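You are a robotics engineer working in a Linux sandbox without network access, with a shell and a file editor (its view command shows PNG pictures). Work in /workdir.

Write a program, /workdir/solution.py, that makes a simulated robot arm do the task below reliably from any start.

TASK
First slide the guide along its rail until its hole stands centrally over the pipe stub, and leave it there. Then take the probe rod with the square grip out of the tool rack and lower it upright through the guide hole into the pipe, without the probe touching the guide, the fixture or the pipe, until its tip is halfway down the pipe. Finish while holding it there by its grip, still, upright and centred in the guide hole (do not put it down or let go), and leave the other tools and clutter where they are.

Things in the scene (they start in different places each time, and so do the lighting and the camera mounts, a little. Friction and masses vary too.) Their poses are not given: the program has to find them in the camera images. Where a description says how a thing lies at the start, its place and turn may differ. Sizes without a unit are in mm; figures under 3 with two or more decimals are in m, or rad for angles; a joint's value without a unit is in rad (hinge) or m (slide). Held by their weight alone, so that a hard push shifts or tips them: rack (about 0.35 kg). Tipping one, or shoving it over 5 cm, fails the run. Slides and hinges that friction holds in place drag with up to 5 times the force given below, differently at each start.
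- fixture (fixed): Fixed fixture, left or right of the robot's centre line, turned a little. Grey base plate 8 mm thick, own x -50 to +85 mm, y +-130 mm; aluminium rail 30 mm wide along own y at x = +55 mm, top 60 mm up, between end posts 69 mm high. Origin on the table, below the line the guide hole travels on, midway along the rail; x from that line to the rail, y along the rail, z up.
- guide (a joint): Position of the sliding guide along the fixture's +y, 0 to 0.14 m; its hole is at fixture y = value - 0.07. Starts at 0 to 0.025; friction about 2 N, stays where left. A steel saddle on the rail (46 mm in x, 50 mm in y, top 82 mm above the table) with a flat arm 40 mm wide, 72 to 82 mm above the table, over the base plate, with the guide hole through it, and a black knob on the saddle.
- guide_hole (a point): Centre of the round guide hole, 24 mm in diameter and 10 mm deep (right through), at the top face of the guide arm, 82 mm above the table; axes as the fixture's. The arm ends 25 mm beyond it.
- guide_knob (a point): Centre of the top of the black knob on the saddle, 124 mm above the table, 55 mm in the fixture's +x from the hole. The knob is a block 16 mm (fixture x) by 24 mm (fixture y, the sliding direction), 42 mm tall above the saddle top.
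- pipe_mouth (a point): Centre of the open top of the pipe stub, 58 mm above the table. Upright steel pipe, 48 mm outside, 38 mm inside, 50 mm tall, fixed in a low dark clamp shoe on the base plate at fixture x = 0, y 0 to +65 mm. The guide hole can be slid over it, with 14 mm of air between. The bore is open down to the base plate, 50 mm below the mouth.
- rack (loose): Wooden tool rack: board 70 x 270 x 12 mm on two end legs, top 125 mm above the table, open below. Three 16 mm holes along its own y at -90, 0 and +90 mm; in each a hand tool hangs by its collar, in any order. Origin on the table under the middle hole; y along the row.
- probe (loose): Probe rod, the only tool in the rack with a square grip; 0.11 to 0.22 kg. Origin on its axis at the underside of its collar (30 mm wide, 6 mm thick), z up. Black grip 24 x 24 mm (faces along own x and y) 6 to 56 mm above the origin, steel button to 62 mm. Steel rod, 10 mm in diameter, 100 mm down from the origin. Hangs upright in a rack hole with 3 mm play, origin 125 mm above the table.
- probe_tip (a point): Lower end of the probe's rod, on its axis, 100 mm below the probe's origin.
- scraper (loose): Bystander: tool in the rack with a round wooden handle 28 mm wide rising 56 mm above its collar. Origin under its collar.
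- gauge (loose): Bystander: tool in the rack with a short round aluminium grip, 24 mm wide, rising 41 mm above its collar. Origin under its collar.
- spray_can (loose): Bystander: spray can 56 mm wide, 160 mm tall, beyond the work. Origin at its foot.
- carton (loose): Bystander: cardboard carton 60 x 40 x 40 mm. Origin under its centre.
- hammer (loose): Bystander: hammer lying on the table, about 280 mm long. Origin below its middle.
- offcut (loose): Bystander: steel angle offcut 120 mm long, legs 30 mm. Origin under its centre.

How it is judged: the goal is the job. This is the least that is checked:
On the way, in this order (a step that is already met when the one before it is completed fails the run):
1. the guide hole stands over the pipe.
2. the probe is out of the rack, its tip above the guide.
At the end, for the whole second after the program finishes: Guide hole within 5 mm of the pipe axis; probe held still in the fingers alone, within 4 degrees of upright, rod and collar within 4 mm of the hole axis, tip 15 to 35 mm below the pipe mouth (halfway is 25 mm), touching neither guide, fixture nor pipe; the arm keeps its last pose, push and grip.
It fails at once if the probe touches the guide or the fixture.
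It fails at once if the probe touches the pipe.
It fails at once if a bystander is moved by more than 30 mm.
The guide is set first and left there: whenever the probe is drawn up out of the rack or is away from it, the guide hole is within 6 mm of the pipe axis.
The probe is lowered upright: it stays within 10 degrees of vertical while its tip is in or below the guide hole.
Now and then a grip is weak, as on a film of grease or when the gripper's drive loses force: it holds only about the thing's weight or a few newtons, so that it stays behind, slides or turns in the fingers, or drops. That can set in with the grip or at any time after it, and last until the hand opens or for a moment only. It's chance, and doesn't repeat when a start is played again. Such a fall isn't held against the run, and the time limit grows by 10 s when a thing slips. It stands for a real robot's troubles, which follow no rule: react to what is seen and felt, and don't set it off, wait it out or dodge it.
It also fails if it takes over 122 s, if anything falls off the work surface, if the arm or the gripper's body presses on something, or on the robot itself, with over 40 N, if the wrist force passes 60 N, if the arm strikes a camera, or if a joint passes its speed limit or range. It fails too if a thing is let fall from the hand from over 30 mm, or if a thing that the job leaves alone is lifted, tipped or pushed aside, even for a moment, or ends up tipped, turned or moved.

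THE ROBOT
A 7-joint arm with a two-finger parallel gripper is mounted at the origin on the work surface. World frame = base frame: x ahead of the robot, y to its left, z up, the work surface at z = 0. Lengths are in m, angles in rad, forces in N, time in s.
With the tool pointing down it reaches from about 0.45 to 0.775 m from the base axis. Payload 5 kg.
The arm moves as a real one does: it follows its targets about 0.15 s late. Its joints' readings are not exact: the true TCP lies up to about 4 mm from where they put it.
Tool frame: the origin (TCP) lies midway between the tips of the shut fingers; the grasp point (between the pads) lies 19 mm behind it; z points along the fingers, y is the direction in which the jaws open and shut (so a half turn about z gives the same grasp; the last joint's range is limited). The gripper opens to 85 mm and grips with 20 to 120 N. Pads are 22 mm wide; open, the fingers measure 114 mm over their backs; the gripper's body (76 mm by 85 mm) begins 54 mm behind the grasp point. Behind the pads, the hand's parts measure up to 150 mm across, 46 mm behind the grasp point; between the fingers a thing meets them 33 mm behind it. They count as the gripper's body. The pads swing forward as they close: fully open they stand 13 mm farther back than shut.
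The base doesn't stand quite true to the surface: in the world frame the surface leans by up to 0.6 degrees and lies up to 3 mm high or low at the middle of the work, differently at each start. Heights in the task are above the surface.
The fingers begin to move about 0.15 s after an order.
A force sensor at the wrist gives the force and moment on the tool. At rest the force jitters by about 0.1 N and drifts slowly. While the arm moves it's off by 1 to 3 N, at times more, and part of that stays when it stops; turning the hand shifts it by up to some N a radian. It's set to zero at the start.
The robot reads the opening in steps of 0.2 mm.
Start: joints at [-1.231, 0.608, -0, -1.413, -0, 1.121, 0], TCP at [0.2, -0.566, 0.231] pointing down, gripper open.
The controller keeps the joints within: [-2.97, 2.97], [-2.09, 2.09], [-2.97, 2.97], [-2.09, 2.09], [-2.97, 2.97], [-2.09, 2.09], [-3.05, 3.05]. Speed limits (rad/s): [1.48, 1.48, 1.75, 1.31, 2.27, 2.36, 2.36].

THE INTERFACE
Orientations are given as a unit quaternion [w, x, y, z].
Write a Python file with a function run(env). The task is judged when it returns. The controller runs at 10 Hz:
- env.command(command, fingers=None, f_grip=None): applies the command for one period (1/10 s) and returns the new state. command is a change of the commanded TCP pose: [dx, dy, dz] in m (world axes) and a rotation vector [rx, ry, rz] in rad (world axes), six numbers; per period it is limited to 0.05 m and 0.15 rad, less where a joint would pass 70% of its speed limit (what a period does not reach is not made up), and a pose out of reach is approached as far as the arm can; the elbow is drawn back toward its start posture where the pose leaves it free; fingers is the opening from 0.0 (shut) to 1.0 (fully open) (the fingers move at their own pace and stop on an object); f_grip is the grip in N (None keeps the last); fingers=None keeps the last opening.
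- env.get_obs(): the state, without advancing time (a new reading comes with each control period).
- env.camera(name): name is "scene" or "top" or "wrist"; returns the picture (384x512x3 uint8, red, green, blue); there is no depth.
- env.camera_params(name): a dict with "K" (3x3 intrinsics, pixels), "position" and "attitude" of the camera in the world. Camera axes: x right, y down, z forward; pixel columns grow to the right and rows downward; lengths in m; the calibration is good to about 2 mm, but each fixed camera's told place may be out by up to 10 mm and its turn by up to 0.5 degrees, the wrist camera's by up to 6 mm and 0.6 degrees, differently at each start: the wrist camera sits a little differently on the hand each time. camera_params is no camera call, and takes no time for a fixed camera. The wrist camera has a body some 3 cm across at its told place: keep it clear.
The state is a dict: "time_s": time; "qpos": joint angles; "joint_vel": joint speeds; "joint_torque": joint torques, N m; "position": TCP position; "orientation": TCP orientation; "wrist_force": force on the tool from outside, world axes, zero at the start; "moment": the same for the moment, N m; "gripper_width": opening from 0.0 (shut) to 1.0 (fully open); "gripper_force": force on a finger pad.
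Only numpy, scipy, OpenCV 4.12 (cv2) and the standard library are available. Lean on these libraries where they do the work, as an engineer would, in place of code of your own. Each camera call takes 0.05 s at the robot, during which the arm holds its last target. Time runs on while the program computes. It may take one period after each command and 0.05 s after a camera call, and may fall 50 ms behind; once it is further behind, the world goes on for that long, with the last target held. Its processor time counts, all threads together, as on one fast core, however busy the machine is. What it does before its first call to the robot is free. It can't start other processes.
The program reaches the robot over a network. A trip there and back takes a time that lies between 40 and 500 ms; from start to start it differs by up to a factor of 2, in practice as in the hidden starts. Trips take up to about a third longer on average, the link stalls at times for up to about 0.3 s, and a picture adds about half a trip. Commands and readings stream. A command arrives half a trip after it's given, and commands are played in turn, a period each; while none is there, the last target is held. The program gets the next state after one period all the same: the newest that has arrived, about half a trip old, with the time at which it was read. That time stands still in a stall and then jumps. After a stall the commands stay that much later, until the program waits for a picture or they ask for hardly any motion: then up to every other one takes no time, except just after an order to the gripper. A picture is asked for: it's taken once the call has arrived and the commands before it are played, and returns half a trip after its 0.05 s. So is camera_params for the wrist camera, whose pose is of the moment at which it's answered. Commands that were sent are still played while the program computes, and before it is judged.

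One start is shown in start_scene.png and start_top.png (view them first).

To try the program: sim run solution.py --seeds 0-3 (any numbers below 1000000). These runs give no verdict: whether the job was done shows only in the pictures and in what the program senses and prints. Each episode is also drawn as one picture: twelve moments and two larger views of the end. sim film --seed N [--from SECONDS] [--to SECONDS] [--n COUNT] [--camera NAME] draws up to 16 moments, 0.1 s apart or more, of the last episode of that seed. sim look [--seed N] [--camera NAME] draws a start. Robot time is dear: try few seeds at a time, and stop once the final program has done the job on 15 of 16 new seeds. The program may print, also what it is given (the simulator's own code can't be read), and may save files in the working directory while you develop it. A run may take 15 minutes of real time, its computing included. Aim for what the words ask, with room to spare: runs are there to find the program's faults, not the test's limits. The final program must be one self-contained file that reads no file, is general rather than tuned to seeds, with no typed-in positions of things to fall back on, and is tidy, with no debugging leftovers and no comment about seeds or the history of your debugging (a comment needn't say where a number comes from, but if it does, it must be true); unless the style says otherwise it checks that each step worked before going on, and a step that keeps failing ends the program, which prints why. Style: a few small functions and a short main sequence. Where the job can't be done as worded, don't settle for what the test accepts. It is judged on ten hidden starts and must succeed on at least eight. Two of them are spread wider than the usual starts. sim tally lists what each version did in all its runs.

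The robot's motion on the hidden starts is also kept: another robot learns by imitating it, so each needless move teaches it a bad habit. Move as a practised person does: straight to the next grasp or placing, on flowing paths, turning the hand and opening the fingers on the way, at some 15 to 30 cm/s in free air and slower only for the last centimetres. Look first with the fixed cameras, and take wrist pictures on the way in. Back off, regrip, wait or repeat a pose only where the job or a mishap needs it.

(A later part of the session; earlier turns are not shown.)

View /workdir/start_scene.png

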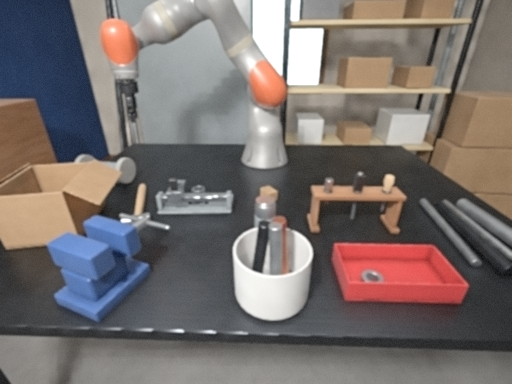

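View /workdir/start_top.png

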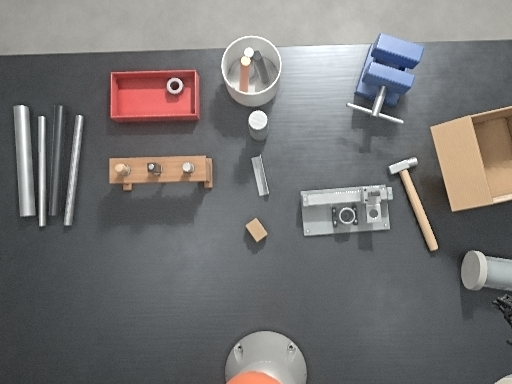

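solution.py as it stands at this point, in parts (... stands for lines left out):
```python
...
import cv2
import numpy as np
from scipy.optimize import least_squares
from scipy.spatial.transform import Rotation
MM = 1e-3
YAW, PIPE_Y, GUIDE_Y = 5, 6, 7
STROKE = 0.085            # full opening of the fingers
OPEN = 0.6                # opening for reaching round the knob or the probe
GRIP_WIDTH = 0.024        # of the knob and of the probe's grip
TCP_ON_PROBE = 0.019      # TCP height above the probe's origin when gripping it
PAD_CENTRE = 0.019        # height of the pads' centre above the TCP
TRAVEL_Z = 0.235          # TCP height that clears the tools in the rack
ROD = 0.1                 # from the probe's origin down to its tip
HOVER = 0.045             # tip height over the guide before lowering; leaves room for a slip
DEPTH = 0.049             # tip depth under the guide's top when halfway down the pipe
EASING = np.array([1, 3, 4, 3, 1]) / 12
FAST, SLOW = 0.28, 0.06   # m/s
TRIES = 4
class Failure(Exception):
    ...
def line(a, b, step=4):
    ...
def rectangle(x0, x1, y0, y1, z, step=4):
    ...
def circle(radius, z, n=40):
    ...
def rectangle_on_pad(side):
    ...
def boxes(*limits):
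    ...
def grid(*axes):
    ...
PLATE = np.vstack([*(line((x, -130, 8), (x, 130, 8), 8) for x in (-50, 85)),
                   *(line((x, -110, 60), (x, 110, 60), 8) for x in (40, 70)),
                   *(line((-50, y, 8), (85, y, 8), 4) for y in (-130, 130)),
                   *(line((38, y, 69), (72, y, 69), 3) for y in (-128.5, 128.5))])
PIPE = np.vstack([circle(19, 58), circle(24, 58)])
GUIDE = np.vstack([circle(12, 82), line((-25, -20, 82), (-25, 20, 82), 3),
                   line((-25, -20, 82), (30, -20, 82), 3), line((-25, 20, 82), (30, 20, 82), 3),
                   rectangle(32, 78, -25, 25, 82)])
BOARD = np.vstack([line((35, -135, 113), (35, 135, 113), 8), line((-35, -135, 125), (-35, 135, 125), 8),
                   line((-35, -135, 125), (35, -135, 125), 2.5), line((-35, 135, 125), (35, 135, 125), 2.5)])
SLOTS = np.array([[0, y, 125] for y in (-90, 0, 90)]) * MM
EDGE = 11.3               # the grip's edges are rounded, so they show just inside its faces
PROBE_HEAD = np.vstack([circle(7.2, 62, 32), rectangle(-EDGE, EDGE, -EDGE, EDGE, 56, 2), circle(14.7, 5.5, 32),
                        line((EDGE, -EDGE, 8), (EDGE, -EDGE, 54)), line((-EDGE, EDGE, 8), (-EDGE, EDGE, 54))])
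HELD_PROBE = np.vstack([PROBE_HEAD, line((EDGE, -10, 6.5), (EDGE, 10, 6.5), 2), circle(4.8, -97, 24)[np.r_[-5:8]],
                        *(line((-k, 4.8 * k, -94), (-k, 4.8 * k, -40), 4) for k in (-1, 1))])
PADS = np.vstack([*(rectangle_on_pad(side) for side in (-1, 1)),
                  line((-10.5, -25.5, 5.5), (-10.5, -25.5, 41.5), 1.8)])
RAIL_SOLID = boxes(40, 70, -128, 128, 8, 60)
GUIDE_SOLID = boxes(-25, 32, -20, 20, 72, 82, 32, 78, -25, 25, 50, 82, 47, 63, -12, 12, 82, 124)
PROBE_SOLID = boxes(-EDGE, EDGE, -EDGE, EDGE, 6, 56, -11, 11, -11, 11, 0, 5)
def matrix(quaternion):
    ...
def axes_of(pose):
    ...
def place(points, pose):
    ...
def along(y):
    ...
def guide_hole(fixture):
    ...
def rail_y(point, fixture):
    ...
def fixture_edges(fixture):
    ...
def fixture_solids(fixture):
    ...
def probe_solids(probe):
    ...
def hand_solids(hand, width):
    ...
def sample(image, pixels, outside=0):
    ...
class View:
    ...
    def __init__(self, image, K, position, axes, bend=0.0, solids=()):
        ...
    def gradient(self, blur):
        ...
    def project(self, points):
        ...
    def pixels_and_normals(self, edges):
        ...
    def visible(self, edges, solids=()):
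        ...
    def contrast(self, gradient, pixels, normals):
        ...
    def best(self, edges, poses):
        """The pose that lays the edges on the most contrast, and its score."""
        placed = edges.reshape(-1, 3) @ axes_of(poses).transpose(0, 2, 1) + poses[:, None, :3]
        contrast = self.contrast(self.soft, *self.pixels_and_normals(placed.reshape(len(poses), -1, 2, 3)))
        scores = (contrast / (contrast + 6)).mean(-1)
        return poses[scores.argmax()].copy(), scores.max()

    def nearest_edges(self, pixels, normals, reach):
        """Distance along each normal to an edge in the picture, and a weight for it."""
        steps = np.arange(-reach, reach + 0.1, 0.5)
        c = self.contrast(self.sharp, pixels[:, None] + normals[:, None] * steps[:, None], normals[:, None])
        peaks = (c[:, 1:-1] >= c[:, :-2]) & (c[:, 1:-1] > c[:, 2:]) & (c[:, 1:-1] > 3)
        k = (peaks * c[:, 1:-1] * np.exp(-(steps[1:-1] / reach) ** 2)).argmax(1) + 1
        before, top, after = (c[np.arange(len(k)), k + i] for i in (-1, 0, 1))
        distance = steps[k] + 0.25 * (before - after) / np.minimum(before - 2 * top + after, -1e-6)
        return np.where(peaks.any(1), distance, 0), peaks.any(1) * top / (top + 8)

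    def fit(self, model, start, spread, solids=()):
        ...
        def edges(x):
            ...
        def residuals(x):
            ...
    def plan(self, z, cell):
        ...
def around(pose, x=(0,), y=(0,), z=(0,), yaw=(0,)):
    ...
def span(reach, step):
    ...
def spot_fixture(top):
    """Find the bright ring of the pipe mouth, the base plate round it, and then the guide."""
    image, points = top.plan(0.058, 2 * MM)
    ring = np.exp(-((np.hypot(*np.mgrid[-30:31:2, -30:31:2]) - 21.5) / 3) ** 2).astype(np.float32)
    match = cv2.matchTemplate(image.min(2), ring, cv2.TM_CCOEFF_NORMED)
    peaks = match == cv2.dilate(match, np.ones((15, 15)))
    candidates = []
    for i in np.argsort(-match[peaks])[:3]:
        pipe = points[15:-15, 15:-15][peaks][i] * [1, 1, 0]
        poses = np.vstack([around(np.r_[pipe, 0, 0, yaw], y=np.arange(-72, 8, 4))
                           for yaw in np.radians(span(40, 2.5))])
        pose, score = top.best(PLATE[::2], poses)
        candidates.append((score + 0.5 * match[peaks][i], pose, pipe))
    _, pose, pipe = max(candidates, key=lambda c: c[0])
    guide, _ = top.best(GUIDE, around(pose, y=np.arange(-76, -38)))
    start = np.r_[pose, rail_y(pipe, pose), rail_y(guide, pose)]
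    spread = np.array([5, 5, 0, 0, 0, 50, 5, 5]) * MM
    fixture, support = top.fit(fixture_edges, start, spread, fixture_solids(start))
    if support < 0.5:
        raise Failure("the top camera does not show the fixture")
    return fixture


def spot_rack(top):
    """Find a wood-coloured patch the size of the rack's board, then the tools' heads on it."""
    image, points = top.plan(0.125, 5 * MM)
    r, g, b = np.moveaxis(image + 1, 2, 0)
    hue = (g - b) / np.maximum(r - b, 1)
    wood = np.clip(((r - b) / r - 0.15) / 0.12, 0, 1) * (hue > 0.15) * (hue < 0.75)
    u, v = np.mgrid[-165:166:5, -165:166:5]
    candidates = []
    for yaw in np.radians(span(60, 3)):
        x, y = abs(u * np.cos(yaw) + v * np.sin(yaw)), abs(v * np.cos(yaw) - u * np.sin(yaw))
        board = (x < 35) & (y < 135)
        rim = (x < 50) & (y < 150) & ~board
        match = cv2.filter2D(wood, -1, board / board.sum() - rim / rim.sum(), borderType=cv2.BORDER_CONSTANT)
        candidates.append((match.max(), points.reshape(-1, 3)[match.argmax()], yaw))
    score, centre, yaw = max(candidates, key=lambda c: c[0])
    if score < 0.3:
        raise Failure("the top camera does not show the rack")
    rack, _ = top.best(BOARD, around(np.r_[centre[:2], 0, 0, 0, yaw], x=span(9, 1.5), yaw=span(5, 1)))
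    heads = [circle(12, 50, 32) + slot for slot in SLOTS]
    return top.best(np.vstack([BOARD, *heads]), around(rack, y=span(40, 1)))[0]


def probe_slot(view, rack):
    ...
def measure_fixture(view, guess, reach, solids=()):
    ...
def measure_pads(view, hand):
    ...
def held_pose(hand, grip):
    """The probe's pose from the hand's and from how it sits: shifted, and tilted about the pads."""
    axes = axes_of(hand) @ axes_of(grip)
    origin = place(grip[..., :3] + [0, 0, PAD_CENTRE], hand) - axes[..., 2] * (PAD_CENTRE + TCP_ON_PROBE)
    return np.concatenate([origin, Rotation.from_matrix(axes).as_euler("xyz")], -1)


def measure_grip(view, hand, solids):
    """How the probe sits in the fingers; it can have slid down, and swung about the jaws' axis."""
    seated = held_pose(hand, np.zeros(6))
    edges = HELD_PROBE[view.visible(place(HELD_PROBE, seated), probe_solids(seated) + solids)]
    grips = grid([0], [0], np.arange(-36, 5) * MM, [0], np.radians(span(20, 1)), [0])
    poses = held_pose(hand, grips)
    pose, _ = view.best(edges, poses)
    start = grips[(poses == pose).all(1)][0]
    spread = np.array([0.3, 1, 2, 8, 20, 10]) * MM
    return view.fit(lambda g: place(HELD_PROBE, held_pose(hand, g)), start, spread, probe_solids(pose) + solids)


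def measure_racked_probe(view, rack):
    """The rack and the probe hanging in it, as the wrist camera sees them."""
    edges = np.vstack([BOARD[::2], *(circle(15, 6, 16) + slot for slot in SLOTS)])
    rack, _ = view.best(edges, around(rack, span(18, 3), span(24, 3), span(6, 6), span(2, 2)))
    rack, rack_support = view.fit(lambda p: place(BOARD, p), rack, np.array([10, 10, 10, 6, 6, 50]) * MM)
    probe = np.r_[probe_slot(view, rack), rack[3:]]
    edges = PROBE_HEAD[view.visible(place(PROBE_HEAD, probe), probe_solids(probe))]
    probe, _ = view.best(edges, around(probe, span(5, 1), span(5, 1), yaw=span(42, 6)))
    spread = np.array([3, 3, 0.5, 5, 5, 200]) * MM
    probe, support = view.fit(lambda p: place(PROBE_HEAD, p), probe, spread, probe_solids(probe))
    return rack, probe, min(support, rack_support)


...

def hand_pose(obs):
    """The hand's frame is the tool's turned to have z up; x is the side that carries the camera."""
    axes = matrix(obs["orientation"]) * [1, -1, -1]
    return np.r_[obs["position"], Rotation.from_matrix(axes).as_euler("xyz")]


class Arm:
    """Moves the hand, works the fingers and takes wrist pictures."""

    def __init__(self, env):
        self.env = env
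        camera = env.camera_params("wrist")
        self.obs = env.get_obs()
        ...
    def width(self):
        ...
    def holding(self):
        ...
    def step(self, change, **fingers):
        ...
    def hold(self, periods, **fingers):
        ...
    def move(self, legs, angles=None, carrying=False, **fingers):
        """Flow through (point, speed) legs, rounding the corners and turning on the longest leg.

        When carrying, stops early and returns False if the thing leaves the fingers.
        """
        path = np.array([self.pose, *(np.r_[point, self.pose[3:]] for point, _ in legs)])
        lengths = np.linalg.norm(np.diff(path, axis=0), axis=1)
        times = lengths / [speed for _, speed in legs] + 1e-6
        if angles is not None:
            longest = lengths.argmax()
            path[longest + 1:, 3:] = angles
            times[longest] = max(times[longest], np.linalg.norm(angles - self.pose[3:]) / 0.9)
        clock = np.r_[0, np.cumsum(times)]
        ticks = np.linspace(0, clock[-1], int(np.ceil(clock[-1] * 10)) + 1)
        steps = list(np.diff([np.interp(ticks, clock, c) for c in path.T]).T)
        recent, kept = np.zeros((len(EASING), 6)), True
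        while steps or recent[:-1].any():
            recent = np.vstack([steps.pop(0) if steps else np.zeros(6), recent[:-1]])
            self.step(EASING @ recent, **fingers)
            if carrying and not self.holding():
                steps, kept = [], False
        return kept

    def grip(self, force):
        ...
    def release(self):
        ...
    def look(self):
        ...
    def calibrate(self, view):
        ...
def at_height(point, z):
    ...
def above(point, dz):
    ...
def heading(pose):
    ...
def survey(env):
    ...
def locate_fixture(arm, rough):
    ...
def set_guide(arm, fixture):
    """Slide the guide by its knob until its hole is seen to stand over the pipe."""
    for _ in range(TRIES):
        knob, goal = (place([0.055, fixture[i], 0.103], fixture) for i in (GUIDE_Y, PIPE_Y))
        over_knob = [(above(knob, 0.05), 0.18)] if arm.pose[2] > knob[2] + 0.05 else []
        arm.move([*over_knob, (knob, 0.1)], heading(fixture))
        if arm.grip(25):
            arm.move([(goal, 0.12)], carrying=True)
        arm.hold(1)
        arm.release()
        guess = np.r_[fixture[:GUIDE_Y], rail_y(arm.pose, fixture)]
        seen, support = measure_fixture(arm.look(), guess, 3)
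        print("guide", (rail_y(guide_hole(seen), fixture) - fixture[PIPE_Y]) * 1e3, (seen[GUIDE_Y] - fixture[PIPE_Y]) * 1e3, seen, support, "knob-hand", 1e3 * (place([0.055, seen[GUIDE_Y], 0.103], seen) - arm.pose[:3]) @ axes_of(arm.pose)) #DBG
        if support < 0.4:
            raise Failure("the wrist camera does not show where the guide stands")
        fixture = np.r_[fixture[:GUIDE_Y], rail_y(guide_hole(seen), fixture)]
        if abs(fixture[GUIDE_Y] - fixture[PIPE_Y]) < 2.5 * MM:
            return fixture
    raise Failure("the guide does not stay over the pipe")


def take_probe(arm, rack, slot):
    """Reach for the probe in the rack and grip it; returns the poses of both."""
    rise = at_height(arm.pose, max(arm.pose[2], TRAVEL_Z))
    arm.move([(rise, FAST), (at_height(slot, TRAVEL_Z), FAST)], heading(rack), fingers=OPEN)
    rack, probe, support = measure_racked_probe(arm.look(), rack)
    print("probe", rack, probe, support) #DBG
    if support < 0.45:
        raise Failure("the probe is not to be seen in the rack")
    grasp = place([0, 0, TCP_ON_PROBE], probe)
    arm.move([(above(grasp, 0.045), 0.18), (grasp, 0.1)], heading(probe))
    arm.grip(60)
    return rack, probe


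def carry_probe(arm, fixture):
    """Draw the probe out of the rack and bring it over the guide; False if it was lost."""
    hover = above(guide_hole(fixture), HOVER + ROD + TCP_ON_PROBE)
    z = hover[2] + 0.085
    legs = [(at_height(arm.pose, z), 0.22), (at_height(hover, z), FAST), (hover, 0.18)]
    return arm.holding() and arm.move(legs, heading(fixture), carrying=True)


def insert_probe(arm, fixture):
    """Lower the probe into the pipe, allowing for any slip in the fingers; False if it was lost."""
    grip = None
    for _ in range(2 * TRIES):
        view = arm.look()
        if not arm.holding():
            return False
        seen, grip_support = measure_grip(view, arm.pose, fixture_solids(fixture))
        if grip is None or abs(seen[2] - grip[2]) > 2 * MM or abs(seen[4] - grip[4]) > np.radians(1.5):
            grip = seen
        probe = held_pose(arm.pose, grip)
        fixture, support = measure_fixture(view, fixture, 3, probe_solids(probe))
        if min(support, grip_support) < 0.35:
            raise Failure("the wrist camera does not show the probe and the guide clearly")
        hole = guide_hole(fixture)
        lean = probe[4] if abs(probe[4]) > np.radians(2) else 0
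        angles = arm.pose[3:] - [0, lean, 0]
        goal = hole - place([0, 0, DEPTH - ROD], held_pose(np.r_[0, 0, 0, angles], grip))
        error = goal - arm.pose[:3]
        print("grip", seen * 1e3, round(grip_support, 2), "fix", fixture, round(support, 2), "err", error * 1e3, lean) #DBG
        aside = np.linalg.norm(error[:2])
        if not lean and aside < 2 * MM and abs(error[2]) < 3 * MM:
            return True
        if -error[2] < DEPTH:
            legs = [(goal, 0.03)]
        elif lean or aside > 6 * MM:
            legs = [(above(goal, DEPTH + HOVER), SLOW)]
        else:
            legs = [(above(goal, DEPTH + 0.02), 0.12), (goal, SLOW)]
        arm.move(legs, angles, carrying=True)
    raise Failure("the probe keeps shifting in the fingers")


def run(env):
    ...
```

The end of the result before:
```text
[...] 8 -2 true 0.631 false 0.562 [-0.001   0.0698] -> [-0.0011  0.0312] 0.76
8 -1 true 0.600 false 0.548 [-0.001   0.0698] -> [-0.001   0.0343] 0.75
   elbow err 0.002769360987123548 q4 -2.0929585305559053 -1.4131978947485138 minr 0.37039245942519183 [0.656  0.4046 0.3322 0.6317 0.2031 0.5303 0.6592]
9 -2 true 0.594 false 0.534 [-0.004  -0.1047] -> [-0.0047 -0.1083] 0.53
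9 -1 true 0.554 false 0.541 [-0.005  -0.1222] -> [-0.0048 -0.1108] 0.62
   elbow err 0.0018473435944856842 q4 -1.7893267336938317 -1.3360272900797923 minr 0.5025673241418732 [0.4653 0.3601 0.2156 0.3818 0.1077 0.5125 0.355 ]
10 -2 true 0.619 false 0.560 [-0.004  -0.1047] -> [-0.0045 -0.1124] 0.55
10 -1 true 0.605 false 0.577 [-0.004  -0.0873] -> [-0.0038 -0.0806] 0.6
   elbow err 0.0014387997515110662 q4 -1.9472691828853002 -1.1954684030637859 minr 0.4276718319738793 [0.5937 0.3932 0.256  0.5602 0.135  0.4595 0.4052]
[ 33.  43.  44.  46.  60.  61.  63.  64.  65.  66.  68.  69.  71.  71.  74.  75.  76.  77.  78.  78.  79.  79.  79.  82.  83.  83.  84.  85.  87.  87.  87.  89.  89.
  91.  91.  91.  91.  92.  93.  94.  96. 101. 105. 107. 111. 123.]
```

```bash
cd /workdir; python3 - <<'E'
s=open('solution.py').read()
a=s.index('def measure_grip');b=s.index('def measure_racked_probe')
s=s[:a]+'''def measure_grip(view, hand, last, solids, tip_shows):
    """How the probe now sits in the fingers.

    It may have slid down, and swung about the jaws' axis. Only the tip tells the two apart,
    so a swing is looked for only while the tip shows, and must fit clearly better.
    """
    before = held_pose(hand, last)
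    edges = HELD_PROBE[view.visible(place(HELD_PROBE, before), probe_solids(before) + solids)]
    spread = np.array([0.3, 1, 2, 8, 20, 10] if tip_shows else [0, 1, 2, 0, 0, 0]) * MM

    def search(swings):
        slides = np.arange(-36, 5) * MM - last[2]
        grips = last + grid([0], [0], slides, [0], np.radians(swings), [0])
        poses = held_pose(hand, grips)
        i = view.scores(edges, poses).argmax()
        return view.fit(lambda g: place(HELD_PROBE, held_pose(hand, g)), grips[i], spread,
                        probe_solids(poses[i]) + solids)

    slid = search([0])
    swung = search(span(20, 1.25)) if tip_shows else slid
    return swung if swung[1] > slid[1] + 0.05 else slid


'''+s[b:]
a=s.index('    def best(');b=s.index('    def nearest_edges')
s=s[:a]+'''    def scores(self, edges, poses):
        """For each pose, how much contrast the picture has along the edges."""
        placed = edges.reshape(-1, 3) @ axes_of(poses).transpose(0, 2, 1) + poses[:, None, :3]
        contrast = self.contrast(self.soft, *self.pixels_and_normals(placed.reshape(len(poses), -1, 2, 3)))
        return (contrast / (contrast + 6)).mean(-1)

    def best(self, edges, poses):
        return poses[self.scores(edges, poses).argmax()]

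'''+s[b:]
s=s.replace('''        pose, score = top.best(PLATE[::2], poses)
        candidates.append((score + 0.5 * match[peaks][i], pose, pipe))''','''        scores = top.scores(PLATE[::2], poses)
        candidates.append((scores.max() + 0.5 * match[peaks][i], poses[scores.argmax()], pipe))''')
import re
s=re.sub(r'(\w+), _ = (top|view)\.best\(',r'\1 = \2.best(',s).replace("around(rack, y=span(40, 1)))[0]","around(rack, y=span(40, 1)))")

a=s.index('class Arm:')
s=s[:a]+'''def elbow_angle(points):
    """The elbow's bend with the hand pointing down at these points."""
    reach = np.linalg.norm(points + [0, 0, WRIST_OVER_TCP - SHOULDER_Z], axis=1)
    return np.arccos(np.clip((reach ** 2 - UPPER_ARM ** 2 - FOREARM ** 2) / (2 * UPPER_ARM * FOREARM), -1, 1))


def plan_steps(pose, legs, angles):
    """One change of pose per period along (point, speed) legs, turning on the longest leg.

    The path bows round the base where a straight one would fold the elbow too far, and slows
    where the elbow or the hand would have to turn too fast.
    """
    corners = np.array([pose, *(np.r_[point, pose[3:]] for point, _ in legs)])
    corners[np.linalg.norm(np.diff(corners, axis=0), axis=1).argmax() + 1:, 3:] = angles
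    path = np.vstack([pose, *(np.linspace(a, b, 41)[1:] for a, b in zip(corners, corners[1:]))])
    radius = np.hypot(path[:, 0], path[:, 1])
    path[:, :2] *= np.maximum(1, min(0.44, radius[0], radius[-1]) / radius)[:, None]
    pieces = np.diff(path, axis=0)
    times = np.max([np.linalg.norm(pieces[:, :3], axis=1) / np.repeat([speed for _, speed in legs], 40),
                    np.linalg.norm(pieces[:, 3:], axis=1) / TURN_RATE,
                    abs(np.diff(elbow_angle(path[:, :3]))) / TURN_RATE], axis=0)
    clock = np.r_[0, np.cumsum(times + 1e-6)]
    ticks = np.linspace(0, clock[-1], int(np.ceil(clock[-1] * 10)) + 1)
    return list(np.diff([np.interp(ticks, clock, column) for column in path.T]).T)


'''+s[a:]
a=s.index('        """Flow through (point');b=s.index('        recent, kept')
s=s[:a]+'''        """Flow through (point, speed) legs, easing in and out and rounding the corners.

        When carrying, stops early and returns False if the thing leaves the fingers.
        """
        steps = plan_steps(self.pose, legs, self.pose[3:] if angles is None else angles)
'''+s[b:]
s=s.replace("TRIES = 4","TURN_RATE = 0.8           # rad/s, for the hand and for the elbow\nSHOULDER_Z, UPPER_ARM, FOREARM, WRIST_OVER_TCP = 0.36, 0.42, 0.40, 0.30\nTRIES = 4")
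s=s.replace('''        over_knob = [(above(knob, 0.05), 0.18)] if arm.pose[2] > knob[2] + 0.05 else []
        arm.move([*over_knob, (knob, 0.1)], heading(fixture))
''','''        legs = [(knob, 0.1)]
        if np.linalg.norm(knob - arm.pose[:3]) > 8 * MM:
            over = above(knob, 0.05)
            legs = [(at_height(arm.pose, max(arm.pose[2], over[2])), 0.18), (over, 0.18), *legs]
        arm.move(legs, heading(fixture))
''')
a=s.index('def take_probe');b=s.index('def carry_probe')
s=s[:a]+'''def take_probe(arm, rack, slot):
    """Reach for the probe in the rack and grip it; returns the poses of both."""
    for _ in range(TRIES):
        rise = at_height(arm.pose, max(arm.pose[2], TRAVEL_Z))
        arm.move([(rise, FAST), (at_height(slot, TRAVEL_Z), FAST)], heading(rack), fingers=OPEN)
        rack, slot, support = measure_racked_probe(arm.look(), rack)
        print("probe", rack, slot, support) #DBG
        if support > 0.55 and np.linalg.norm(slot[:2] - arm.pose[:2]) < 0.04:
            grasp = place([0, 0, TCP_ON_PROBE], slot)
            arm.move([(above(grasp, 0.05), 0.18), (grasp, 0.1)], heading(slot))
            arm.grip(60)
            return rack, slot
    raise Failure("the probe is not to be seen in the rack")


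'''+s[b:]
s=s.replace("    grip = None\n","    grip, entered = np.zeros(6), False\n")
s=s.replace('''        seen, grip_support = measure_grip(view, arm.pose, fixture_solids(fixture))
        if grip is None or abs(seen[2] - grip[2]) > 2 * MM or abs(seen[4] - grip[4]) > np.radians(1.5):
            grip = seen
''','''        grip, grip_support = measure_grip(view, arm.pose, grip, fixture_solids(fixture), not entered)
''').replace('print("grip", seen * 1e3','print("grip", grip * 1e3')
s=s.replace('''        if -error[2] < DEPTH:
            legs = [(goal, 0.03)]
''','''        if entered:
            legs = [(goal, 0.03)]
''').replace('''            legs = [(above(goal, DEPTH + 0.02), 0.12), (goal, SLOW)]
''','''            legs, entered = [(above(goal, DEPTH + 0.02), 0.12), (goal, SLOW)], True
''')
open('solution.py','w').write(s)
s=open('dbg.py').read();open('dbg.py','w').write(s)
E
cat solution.py
```

```text
"""Slide the guide over the pipe stub, then lower the probe through it into the pipe.

Things are found by fitting their edges to the pictures: roughly with the top camera, finely
with the wrist camera. A pose is [x, y, z, tilt about own x, tilt about own y, yaw]; the
fixture's has two more numbers, the y of the pipe and of the guide hole along the rail.
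"""
import cv2
import numpy as np
from scipy.optimize import least_squares
from scipy.spatial.transform import Rotation

MM = 1e-3
YAW, PIPE_Y, GUIDE_Y = 5, 6, 7
STROKE = 0.085            # full opening of the fingers
OPEN = 0.6                # opening for reaching round the knob or the probe
GRIP_WIDTH = 0.024        # of the knob and of the probe's grip
TCP_ON_PROBE = 0.019      # TCP height above the probe's origin when gripping it
PAD_CENTRE = 0.019        # height of the pads' centre above the TCP
TRAVEL_Z = 0.235          # TCP height that clears the tools in the rack
ROD = 0.1                 # from the probe's origin down to its tip
HOVER = 0.045             # tip height over the guide before lowering; leaves room for a slip
DEPTH = 0.049             # tip depth under the guide's top when halfway down the pipe
EASING = np.array([1, 3, 4, 3, 1]) / 12
FAST, SLOW = 0.28, 0.06   # m/s
TURN_RATE = 0.8           # rad/s, for the hand and for the elbow
SHOULDER_Z, UPPER_ARM, FOREARM, WRIST_OVER_TCP = 0.36, 0.42, 0.40, 0.30
TRIES = 4


class Failure(Exception):
    """The job cannot go on."""


# ---------------------------------------------------------------- edge models
# An edge sample is a pair of points: one on the edge and one a little further along it.

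def line(a, b, step=4):
    a, b = np.array(a, float), np.array(b, float)
    length = np.linalg.norm(b - a)
    n = int(length / step)
    points = a + np.outer((np.arange(n) + 0.5) / n, b - a)
    return np.stack([points, points + 0.2 * (b - a) / length], 1) * MM


def rectangle(x0, x1, y0, y1, z, step=4):
    corners = [(x0, y0, z), (x1, y0, z), (x1, y1, z), (x0, y1, z)]
    return np.vstack([line(corners[i - 1], corners[i], step) for i in range(4)])


def circle(radius, z, n=40):
    a = np.arange(n)[:, None] * 2 * np.pi / n + [0, 0.01]
    return np.stack([radius * np.cos(a), radius * np.sin(a), np.full_like(a, z)], -1) * MM


def rectangle_on_pad(side):
    """Edges of a pad's flank and tip in the hand's frame, at the opening OPEN."""
    corners = [(10.5, side * y, z) for y, z in ((26.3, 5.5), (33, 5.5), (33, 41.5), (26.3, 41.5))]
    flank = [line(corners[i - 1], corners[i], (2.5, 1.1)[i % 2]) for i in range(4)]
    return np.vstack([*flank, line((10.5, side * 25.5, 5.5), (-10.5, side * 25.5, 5.5), 1.5)])


def boxes(*limits):
    return np.reshape(limits, (-1, 3, 2)) * MM


def grid(*axes):
    return np.stack(np.meshgrid(*axes, indexing="ij"), -1).reshape(-1, len(axes))


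PLATE = np.vstack([*(line((x, -130, 8), (x, 130, 8), 8) for x in (-50, 85)),
                   *(line((x, -110, 60), (x, 110, 60), 8) for x in (40, 70)),
                   *(line((-50, y, 8), (85, y, 8), 4) for y in (-130, 130)),
                   *(line((38, y, 69), (72, y, 69), 3) for y in (-128.5, 128.5))])
PIPE = np.vstack([circle(19, 58), circle(24, 58)])
GUIDE = np.vstack([circle(12, 82), line((-25, -20, 82), (-25, 20, 82), 3),
                   line((-25, -20, 82), (30, -20, 82), 3), line((-25, 20, 82), (30, 20, 82), 3),
                   rectangle(32, 78, -25, 25, 82)])
BOARD = np.vstack([line((35, -135, 113), (35, 135, 113), 8), line((-35, -135, 125), (-35, 135, 125), 8),
                   line((-35, -135, 125), (35, -135, 125), 2.5), line((-35, 135, 125), (35, 135, 125), 2.5)])
SLOTS = np.array([[0, y, 125] for y in (-90, 0, 90)]) * MM
EDGE = 11.3               # the grip's edges are rounded, so they show just inside its faces
PROBE_HEAD = np.vstack([circle(7.2, 62, 32), rectangle(-EDGE, EDGE, -EDGE, EDGE, 56, 2), circle(14.7, 5.5, 32),
                        line((EDGE, -EDGE, 8), (EDGE, -EDGE, 54)), line((-EDGE, EDGE, 8), (-EDGE, EDGE, 54))])
HELD_PROBE = np.vstack([PROBE_HEAD, line((EDGE, -10, 6.5), (EDGE, 10, 6.5), 2), circle(4.8, -97, 24)[np.r_[-5:8]],
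                        *(line((-k, 4.8 * k, -94), (-k, 4.8 * k, -40), 4) for k in (-1, 1))])
PADS = np.vstack([*(rectangle_on_pad(side) for side in (-1, 1)),
                  line((-10.5, -25.5, 5.5), (-10.5, -25.5, 41.5), 1.8)])
RAIL_SOLID = boxes(40, 70, -128, 128, 8, 60)
GUIDE_SOLID = boxes(-25, 32, -20, 20, 72, 82, 32, 78, -25, 25, 50, 82, 47, 63, -12, 12, 82, 124)
PROBE_SOLID = boxes(-EDGE, EDGE, -EDGE, EDGE, 6, 56, -11, 11, -11, 11, 0, 5)


def matrix(quaternion):
    return Rotation.from_quat(np.roll(quaternion, -1)).as_matrix()


def axes_of(pose):
    return Rotation.from_euler("xyz", pose[..., 3:6]).as_matrix()


def place(points, pose):
    """World coordinates of points given in a thing's own frame."""
    return np.asarray(points) @ axes_of(pose).T + pose[:3]


def along(y):
    return np.array([0, y, 0])


def guide_hole(fixture):
    return place([0, fixture[GUIDE_Y], 0.082], fixture)


def rail_y(point, fixture):
    return (point[:3] - fixture[:3]) @ axes_of(fixture)[:, 1]


def fixture_edges(fixture):
    parts = [PLATE, PIPE + along(fixture[PIPE_Y]), GUIDE + along(fixture[GUIDE_Y])]
    return place(np.vstack(parts), fixture)


def fixture_solids(fixture):
    guide_origin = place(along(fixture[GUIDE_Y]), fixture)
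    return [(RAIL_SOLID, axes_of(fixture), fixture[:3]), (GUIDE_SOLID, axes_of(fixture), guide_origin)]


def probe_solids(probe):
    return [(PROBE_SOLID, axes_of(probe), probe[:3])]


def hand_solids(hand, width):
    """Boxes round the fingers and their links."""
    w = width / MM / 2
    fingers = boxes(-13, 13, w + 0.5, w + 16, -2, 50, -19, 19, w + 1, 80, 42, 110,
                    -13, 13, -w - 16, -w - 0.5, -2, 50, -19, 19, -80, -w - 1, 42, 110)
    return [(fingers, axes_of(hand), hand[:3])]


# ---------------------------------------------------------------- pictures

def sample(image, pixels, outside=0):
    flat = pixels.reshape(-1, pixels.shape[-2], 2).astype(np.float32)
    values = cv2.remap(image, flat, None, cv2.INTER_LINEAR, borderValue=(outside,) * 3)
    return values.reshape(pixels.shape[:-1] + image.shape[2:])


class View:
    """A picture, the camera that took it, and solids known to block its sight."""

    def __init__(self, image, K, position, axes, bend=0.0, solids=()):
        self.image = image.astype(np.float32)
        self.K, self.position, self.axes, self.bend, self.solids = K, position, axes, bend, list(solids)
        self.sharp, self.soft = self.gradient(0.7), self.gradient(1.5)

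    def gradient(self, blur):
        smooth = cv2.GaussianBlur(self.image, (0, 0), blur)
        return [cv2.Sobel(smooth, -1, dx, 1 - dx, scale=1 / 8) for dx in (1, 0)]

    def project(self, points):
        rays = (points - self.position) @ self.axes
        flat = rays[..., :2] / rays[..., 2:]
        flat = flat * (1 + self.bend * (flat[..., :1] ** 2 + flat[..., 1:] ** 2))
        return flat * np.diag(self.K)[:2] + self.K[:2, 2]

    def pixels_and_normals(self, edges):
        pixels = self.project(edges)
        tangent = pixels[..., 1, :] - pixels[..., 0, :]
        tangent /= np.linalg.norm(tangent, axis=-1, keepdims=True)
        return pixels[..., 0, :], tangent[..., ::-1] * [1, -1]

    def visible(self, edges, solids=()):
        """Which edge samples have a free line of sight?"""
        free = np.ones(len(edges), bool)
        for limits, axes, origin in self.solids + list(solids):
            start = (edges[:, 0] - origin) @ axes
            ray = (self.position - edges[:, 0]) @ axes
            t = np.sort((limits[:, None] - start[..., None]) / (ray[..., None] + 1e-12), -1)
            free &= (t[..., 1].min(-1) - np.maximum(t[..., 0].max(-1), 0) < 0.003).all(0)
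        return free

    def contrast(self, gradient, pixels, normals):
        across = sample(gradient[0], pixels) * normals[..., :1] + sample(gradient[1], pixels) * normals[..., 1:]
        return np.sqrt((across ** 2).mean(-1))

    def scores(self, edges, poses):
        """For each pose, how much contrast the picture has along the edges."""
        placed = edges.reshape(-1, 3) @ axes_of(poses).transpose(0, 2, 1) + poses[:, None, :3]
        contrast = self.contrast(self.soft, *self.pixels_and_normals(placed.reshape(len(poses), -1, 2, 3)))
        return (contrast / (contrast + 6)).mean(-1)

    def best(self, edges, poses):
        return poses[self.scores(edges, poses).argmax()]

    def nearest_edges(self, pixels, normals, reach):
        """Distance along each normal to an edge in the picture, and a weight for it."""
        steps = np.arange(-reach, reach + 0.1, 0.5)
        c = self.contrast(self.sharp, pixels[:, None] + normals[:, None] * steps[:, None], normals[:, None])
        peaks = (c[:, 1:-1] >= c[:, :-2]) & (c[:, 1:-1] > c[:, 2:]) & (c[:, 1:-1] > 3)
        k = (peaks * c[:, 1:-1] * np.exp(-(steps[1:-1] / reach) ** 2)).argmax(1) + 1
        before, top, after = (c[np.arange(len(k)), k + i] for i in (-1, 0, 1))
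        distance = steps[k] + 0.25 * (before - after) / np.minimum(before - 2 * top + after, -1e-6)
        return np.where(peaks.any(1), distance, 0), peaks.any(1) * top / (top + 8)

    def fit(self, model, start, spread, solids=()):
        """Refine a model's numbers, and the lens's radial bend with them.

        spread is how far each number may plausibly be out. Also returns the share of the
        model's visible edges that the picture bears out.
        """
        free = self.visible(model(start), solids)
        if free.sum() < 20:
            return start, 0.0

        def edges(x):
            self.bend = bend + 0.02 * x[-1]
            return model(start + x[:-1] * spread)[free]

        def residuals(x):
            return np.r_[weight * ((self.project(edges(x)[:, 0]) - found) * normals).sum(1), x]

        x, bend = np.zeros(len(start) + 1), self.bend
        for reach in (4, 3, 2, 2, 2):
            pixels, normals = self.pixels_and_normals(edges(x))
            distance, weight = self.nearest_edges(pixels, normals, reach)
            found = pixels + normals * distance[:, None]
            weight = weight / np.hypot(1, distance / (0.3 * reach))
            x = least_squares(residuals, x, method="lm", max_nfev=3 * len(x)).x
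        return start + x[:-1] * spread, np.mean((weight > 0) & (abs(distance) < 1))

    def plan(self, z, cell):
        """The picture redrawn as a plan of the work area at height z, and each cell's place."""
        x, y = np.meshgrid(np.arange(0.25, 0.9, cell), np.arange(-0.6, 0.6, cell), indexing="ij")
        points = np.dstack([x, y, np.full_like(x, z)])
        return sample(self.image, self.project(points)), points


def around(pose, x=(0,), y=(0,), z=(0,), yaw=(0,)):
    """Poses shifted along the pose's own axes (mm) and turned (degrees)."""
    steps = grid(x, y, z, yaw)
    poses = np.tile(pose, (len(steps), 1))
    poses[:, :3] = place(steps[:, :3] * MM, pose)
    poses[:, YAW] += np.radians(steps[:, 3])
    return poses


def span(reach, step):
    return np.arange(-reach, reach + step / 2, step)


# ---------------------------------------------------------------- finding things

def spot_fixture(top):
    """Find the bright ring of the pipe mouth, the base plate round it, and then the guide."""
    image, points = top.plan(0.058, 2 * MM)
    ring = np.exp(-((np.hypot(*np.mgrid[-30:31:2, -30:31:2]) - 21.5) / 3) ** 2).astype(np.float32)
    match = cv2.matchTemplate(image.min(2), ring, cv2.TM_CCOEFF_NORMED)
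    peaks = match == cv2.dilate(match, np.ones((15, 15)))
    candidates = []
    for i in np.argsort(-match[peaks])[:3]:
        pipe = points[15:-15, 15:-15][peaks][i] * [1, 1, 0]
        poses = np.vstack([around(np.r_[pipe, 0, 0, yaw], y=np.arange(-72, 8, 4))
                           for yaw in np.radians(span(40, 2.5))])
        scores = top.scores(PLATE[::2], poses)
        candidates.append((scores.max() + 0.5 * match[peaks][i], poses[scores.argmax()], pipe))
    _, pose, pipe = max(candidates, key=lambda c: c[0])
    guide = top.best(GUIDE, around(pose, y=np.arange(-76, -38)))
    start = np.r_[pose, rail_y(pipe, pose), rail_y(guide, pose)]
    spread = np.array([5, 5, 0, 0, 0, 50, 5, 5]) * MM
    fixture, support = top.fit(fixture_edges, start, spread, fixture_solids(start))
    if support < 0.5:
        raise Failure("the top camera does not show the fixture")
    return fixture


def spot_rack(top):
    """Find a wood-coloured patch the size of the rack's board, then the tools' heads on it."""
    image, points = top.plan(0.125, 5 * MM)
    r, g, b = np.moveaxis(image + 1, 2, 0)
    hue = (g - b) / np.maximum(r - b, 1)
    wood = np.clip(((r - b) / r - 0.15) / 0.12, 0, 1) * (hue > 0.15) * (hue < 0.75)
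    u, v = np.mgrid[-165:166:5, -165:166:5]
    candidates = []
    for yaw in np.radians(span(60, 3)):
        x, y = abs(u * np.cos(yaw) + v * np.sin(yaw)), abs(v * np.cos(yaw) - u * np.sin(yaw))
        board = (x < 35) & (y < 135)
        rim = (x < 50) & (y < 150) & ~board
        match = cv2.filter2D(wood, -1, board / board.sum() - rim / rim.sum(), borderType=cv2.BORDER_CONSTANT)
        candidates.append((match.max(), points.reshape(-1, 3)[match.argmax()], yaw))
    score, centre, yaw = max(candidates, key=lambda c: c[0])
    if score < 0.3:
        raise Failure("the top camera does not show the rack")
    rack = top.best(BOARD, around(np.r_[centre[:2], 0, 0, 0, yaw], x=span(9, 1.5), yaw=span(5, 1)))
    heads = [circle(12, 50, 32) + slot for slot in SLOTS]
    return top.best(np.vstack([BOARD, *heads]), around(rack, y=span(40, 1)))


def probe_slot(view, rack):
    """The rack hole whose tool has a black grip, in world coordinates."""
    grip = np.vstack([circle(11, z, 16)[:, 0] for z in (30, 45, 56)])
    colours = [sample(view.image, view.project(place(grip + slot, rack)), 255) for slot in SLOTS]
    return place(SLOTS[np.argmin([np.percentile(c.max(1), 40) for c in colours])], rack)


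def measure_fixture(view, guess, reach, solids=()):
    """The fixture as the wrist camera sees it, looked for within reach (mm) of the guess."""
    edges = np.vstack([PLATE, PIPE + along(guess[PIPE_Y])])
    edges = edges[view.visible(place(edges, guess), [*fixture_solids(guess), *solids])]
    start = view.best(edges[::2], around(guess, span(reach, 3), span(reach, 3), span(6, 6)))
    guide = view.best(GUIDE, around(start, y=np.arange(-76, 76)))
    start[GUIDE_Y] = rail_y(guide, start)
    spread = np.array([10, 10, 10, 6, 6, 30, 3, 3]) * MM
    return view.fit(fixture_edges, start, spread, [*fixture_solids(start), *solids])


def measure_pads(view, hand):
    """How far from their true place the wrist camera sees the pads, in the hand's axes."""
    start = view.best(PADS, around(hand, span(8, 1), span(8, 1), span(6, 2)))
    seen, support = view.fit(lambda p: place(PADS, p), start, np.array([3, 3, 3, 0, 0, 0]) * MM)
    return (seen[:3] - hand[:3]) @ axes_of(hand), support


def held_pose(hand, grip):
    """The probe's pose from the hand's and from how it sits: shifted, and tilted about the pads."""
    axes = axes_of(hand) @ axes_of(grip)
    origin = place(grip[..., :3] + [0, 0, PAD_CENTRE], hand) - axes[..., 2] * (PAD_CENTRE + TCP_ON_PROBE)
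    return np.concatenate([origin, Rotation.from_matrix(axes).as_euler("xyz")], -1)


def measure_grip(view, hand, last, solids, tip_shows):
    """How the probe now sits in the fingers.

    It may have slid down, and swung about the jaws' axis. Only the tip tells the two apart,
    so a swing is looked for only while the tip shows, and must fit clearly better.
    """
    before = held_pose(hand, last)
    edges = HELD_PROBE[view.visible(place(HELD_PROBE, before), probe_solids(before) + solids)]
    spread = np.array([0.3, 1, 2, 8, 20, 10] if tip_shows else [0, 1, 2, 0, 0, 0]) * MM

    def search(swings):
        slides = np.arange(-36, 5) * MM - last[2]
        grips = last + grid([0], [0], slides, [0], np.radians(swings), [0])
        poses = held_pose(hand, grips)
        i = view.scores(edges, poses).argmax()
        return view.fit(lambda g: place(HELD_PROBE, held_pose(hand, g)), grips[i], spread,
                        probe_solids(poses[i]) + solids)

    slid = search([0])
    swung = search(span(20, 1.25)) if tip_shows else slid
    return swung if swung[1] > slid[1] + 0.05 else slid


def measure_racked_probe(view, rack):
    """The rack and the probe hanging in it, as the wrist camera sees them."""
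    edges = np.vstack([BOARD[::2], *(circle(15, 6, 16) + slot for slot in SLOTS)])
    rack = view.best(edges, around(rack, span(18, 3), span(24, 3), span(6, 6), span(2, 2)))
    rack, rack_support = view.fit(lambda p: place(BOARD, p), rack, np.array([10, 10, 10, 6, 6, 50]) * MM)
    probe = np.r_[probe_slot(view, rack), rack[3:]]
    edges = PROBE_HEAD[view.visible(place(PROBE_HEAD, probe), probe_solids(probe))]
    probe = view.best(edges, around(probe, span(5, 1), span(5, 1), yaw=span(42, 6)))
    spread = np.array([3, 3, 0.5, 5, 5, 200]) * MM
    probe, support = view.fit(lambda p: place(PROBE_HEAD, p), probe, spread, probe_solids(probe))
    return rack, probe, min(support, rack_support)


# ---------------------------------------------------------------- the arm

def hand_pose(obs):
    """The hand's frame is the tool's turned to have z up; x is the side that carries the camera."""
    axes = matrix(obs["orientation"]) * [1, -1, -1]
    return np.r_[obs["position"], Rotation.from_matrix(axes).as_euler("xyz")]


def elbow_angle(points):
    """The elbow's bend with the hand pointing down at these points."""
    reach = np.linalg.norm(points + [0, 0, WRIST_OVER_TCP - SHOULDER_Z], axis=1)
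    return np.arccos(np.clip((reach ** 2 - UPPER_ARM ** 2 - FOREARM ** 2) / (2 * UPPER_ARM * FOREARM), -1, 1))


def plan_steps(pose, legs, angles):
    """One change of pose per period along (point, speed) legs, turning on the longest leg.

    The path bows round the base where a straight one would fold the elbow too far, and slows
    where the elbow or the hand would have to turn too fast.
    """
    corners = np.array([pose, *(np.r_[point, pose[3:]] for point, _ in legs)])
    corners[np.linalg.norm(np.diff(corners, axis=0), axis=1).argmax() + 1:, 3:] = angles
    path = np.vstack([pose, *(np.linspace(a, b, 41)[1:] for a, b in zip(corners, corners[1:]))])
    radius = np.hypot(path[:, 0], path[:, 1])
    path[:, :2] *= np.maximum(1, min(0.44, radius[0], radius[-1]) / radius)[:, None]
    pieces = np.diff(path, axis=0)
    times = np.max([np.linalg.norm(pieces[:, :3], axis=1) / np.repeat([speed for _, speed in legs], 40),
                    np.linalg.norm(pieces[:, 3:], axis=1) / TURN_RATE,
                    abs(np.diff(elbow_angle(path[:, :3]))) / TURN_RATE], axis=0)
    clock = np.r_[0, np.cumsum(times + 1e-6)]
    ticks = np.linspace(0, clock[-1], int(np.ceil(clock[-1] * 10)) + 1)
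    return list(np.diff([np.interp(ticks, clock, column) for column in path.T]).T)


class Arm:
    """Moves the hand, works the fingers and takes wrist pictures."""

    def __init__(self, env):
        self.env = env
        camera = env.camera_params("wrist")
        self.obs = env.get_obs()
        self.pose = hand_pose(self.obs)
        self.K, self.bend = camera["K"], 0.0
        self.camera_place = (camera["position"] - self.pose[:3]) @ axes_of(self.pose)
        self.camera_axes = axes_of(self.pose).T @ matrix(camera["attitude"])

    def width(self):
        return self.obs["gripper_width"] * STROKE

    def holding(self):
        return abs(self.width() - GRIP_WIDTH) < 3 * MM

    def step(self, change, **fingers):
        turn = Rotation.from_matrix(axes_of(self.pose + change) @ axes_of(self.pose).T).as_rotvec()
        self.obs = self.env.command(np.r_[change[:3], turn], **fingers)
        self.pose = self.pose + change
        if np.linalg.norm(self.obs["wrist_force"]) > 45:
            raise Failure("the hand ran into something")

    def hold(self, periods, **fingers):
        for _ in range(periods):
            self.step(np.zeros(6), **fingers)

    def move(self, legs, angles=None, carrying=False, **fingers):
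        """Flow through (point, speed) legs, easing in and out and rounding the corners.

        When carrying, stops early and returns False if the thing leaves the fingers.
        """
        steps = plan_steps(self.pose, legs, self.pose[3:] if angles is None else angles)
        recent, kept = np.zeros((len(EASING), 6)), True
        while steps or recent[:-1].any():
            recent = np.vstack([steps.pop(0) if steps else np.zeros(6), recent[:-1]])
            self.step(EASING @ recent, **fingers)
            if carrying and not self.holding():
                steps, kept = [], False
        return kept

    def grip(self, force):
        """Close the fingers; did they stop on something as wide as expected?"""
        for _ in range(25):
            before, width = self.obs["time_s"], self.width()
            self.hold(1, fingers=0.0, f_grip=force)
            still = self.obs["time_s"] > before and abs(self.width() - width) < 0.5 * MM
            if still and self.width() < OPEN * STROKE - 5 * MM:
                break
        return self.holding()

    def release(self):
        self.hold(2, fingers=OPEN)

    def look(self):
        """A wrist picture, taken once the hand has settled."""
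        self.hold(2)
        image = self.env.camera("wrist")
        self.obs = self.env.get_obs()
        self.pose = hand_pose(self.obs)
        return View(image, self.K, place(self.camera_place, self.pose), axes_of(self.pose) @ self.camera_axes,
                    self.bend, hand_solids(self.pose, self.width()))

    def calibrate(self, view):
        """Correct the camera's place on the hand, and the view's, by where it shows the pads."""
        offset, support = measure_pads(View(view.image, view.K, view.position, view.axes), self.pose)
        print("pads", offset * 1e3, support) #DBG
        if support < 0.45:
            raise Failure("the wrist camera does not show the finger pads")
        self.camera_place -= offset
        view.position = place(self.camera_place, self.pose)


# ---------------------------------------------------------------- the job

def at_height(point, z):
    return np.r_[point[:2], z]


def above(point, dz):
    return point[:3] + [0, 0, dz]


def heading(pose):
    return np.array([0, 0, pose[YAW]])


def survey(env):
    """Rough poses of the fixture and the rack, and the probe's hole in the rack, from above."""
    camera = env.camera_params("top")
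    top = View(env.camera("top"), camera["K"], camera["position"], matrix(camera["attitude"]))
    rack = spot_rack(top)
    return spot_fixture(top), rack, probe_slot(top, rack)


def locate_fixture(arm, rough):
    """Bring the hand over the knob and measure the fixture from there."""
    lookout = place([0.04, rough[GUIDE_Y], 0.205], rough)
    on_the_way = at_height(0.8 * lookout + 0.2 * arm.pose[:3], TRAVEL_Z)
    arm.move([(on_the_way, FAST), (lookout, FAST)], heading(rough), fingers=OPEN)
    view = arm.look()
    arm.calibrate(view)
    fixture, support = measure_fixture(view, rough, 27)
    print("fixture", fixture, support, view.bend) #DBG
    if support < 0.5:
        raise Failure("the wrist camera does not show the fixture")
    arm.bend = view.bend
    return fixture


def set_guide(arm, fixture):
    """Slide the guide by its knob until its hole is seen to stand over the pipe."""
    for _ in range(TRIES):
        knob, goal = (place([0.055, fixture[i], 0.103], fixture) for i in (GUIDE_Y, PIPE_Y))
        legs = [(knob, 0.1)]
        if np.linalg.norm(knob - arm.pose[:3]) > 8 * MM:
            over = above(knob, 0.05)
            legs = [(at_height(arm.pose, max(arm.pose[2], over[2])), 0.18), (over, 0.18), *legs]
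        arm.move(legs, heading(fixture))
        if arm.grip(25):
            arm.move([(goal, 0.12)], carrying=True)
        arm.hold(1)
        arm.release()
        guess = np.r_[fixture[:GUIDE_Y], rail_y(arm.pose, fixture)]
        seen, support = measure_fixture(arm.look(), guess, 3)
        print("guide", (rail_y(guide_hole(seen), fixture) - fixture[PIPE_Y]) * 1e3, (seen[GUIDE_Y] - fixture[PIPE_Y]) * 1e3, seen, support, "knob-hand", 1e3 * (place([0.055, seen[GUIDE_Y], 0.103], seen) - arm.pose[:3]) @ axes_of(arm.pose)) #DBG
        if support < 0.4:
            raise Failure("the wrist camera does not show where the guide stands")
        fixture = np.r_[fixture[:GUIDE_Y], rail_y(guide_hole(seen), fixture)]
        if abs(fixture[GUIDE_Y] - fixture[PIPE_Y]) < 2.5 * MM:
            return fixture
    raise Failure("the guide does not stay over the pipe")


def take_probe(arm, rack, slot):
    """Reach for the probe in the rack and grip it; returns the poses of both."""
    for _ in range(TRIES):
        rise = at_height(arm.pose, max(arm.pose[2], TRAVEL_Z))
        arm.move([(rise, FAST), (at_height(slot, TRAVEL_Z), FAST)], heading(rack), fingers=OPEN)
        rack, slot, support = measure_racked_probe(arm.look(), rack)
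        print("probe", rack, slot, support) #DBG
        if support > 0.55 and np.linalg.norm(slot[:2] - arm.pose[:2]) < 0.04:
            grasp = place([0, 0, TCP_ON_PROBE], slot)
            arm.move([(above(grasp, 0.05), 0.18), (grasp, 0.1)], heading(slot))
            arm.grip(60)
            return rack, slot
    raise Failure("the probe is not to be seen in the rack")


def carry_probe(arm, fixture):
    """Draw the probe out of the rack and bring it over the guide; False if it was lost."""
    hover = above(guide_hole(fixture), HOVER + ROD + TCP_ON_PROBE)
    z = hover[2] + 0.085
    legs = [(at_height(arm.pose, z), 0.22), (at_height(hover, z), FAST), (hover, 0.18)]
    return arm.holding() and arm.move(legs, heading(fixture), carrying=True)


def insert_probe(arm, fixture):
    """Lower the probe into the pipe, allowing for any slip in the fingers; False if it was lost."""
    grip, entered = np.zeros(6), False
    for _ in range(2 * TRIES):
        view = arm.look()
        if not arm.holding():
            return False
        grip, grip_support = measure_grip(view, arm.pose, grip, fixture_solids(fixture), not entered)
        probe = held_pose(arm.pose, grip)
        fixture, support = measure_fixture(view, fixture, 3, probe_solids(probe))
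        if min(support, grip_support) < 0.35:
            raise Failure("the wrist camera does not show the probe and the guide clearly")
        hole = guide_hole(fixture)
        lean = probe[4] if abs(probe[4]) > np.radians(2) else 0
        angles = arm.pose[3:] - [0, lean, 0]
        goal = hole - place([0, 0, DEPTH - ROD], held_pose(np.r_[0, 0, 0, angles], grip))
        error = goal - arm.pose[:3]
        print("grip", grip * 1e3, round(grip_support, 2), "fix", fixture, round(support, 2), "err", error * 1e3, lean) #DBG
        aside = np.linalg.norm(error[:2])
        if not lean and aside < 2 * MM and abs(error[2]) < 3 * MM:
            return True
        if entered:
            legs = [(goal, 0.03)]
        elif lean or aside > 6 * MM:
            legs = [(above(goal, DEPTH + HOVER), SLOW)]
        else:
            legs, entered = [(above(goal, DEPTH + 0.02), 0.12), (goal, SLOW)], True
        arm.move(legs, angles, carrying=True)
    raise Failure("the probe keeps shifting in the fingers")


def run(env):
    try:
        arm = Arm(env)
        rough, rack, slot = survey(env)
        fixture = set_guide(arm, locate_fixture(arm, rough))
        top_camera_error = rough[:3] - fixture[:3]
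        rack[:3] -= top_camera_error
        slot -= top_camera_error
        for _ in range(TRIES):
            rack, slot = take_probe(arm, rack, slot)
            if carry_probe(arm, fixture) and insert_probe(arm, fixture):
                print("Done: the probe is held in the pipe.")
                return
            print("The probe slipped from the fingers.")
        raise Failure("the probe keeps slipping from the fingers")
    except Failure as why:
        print("Stopped:", why)
```

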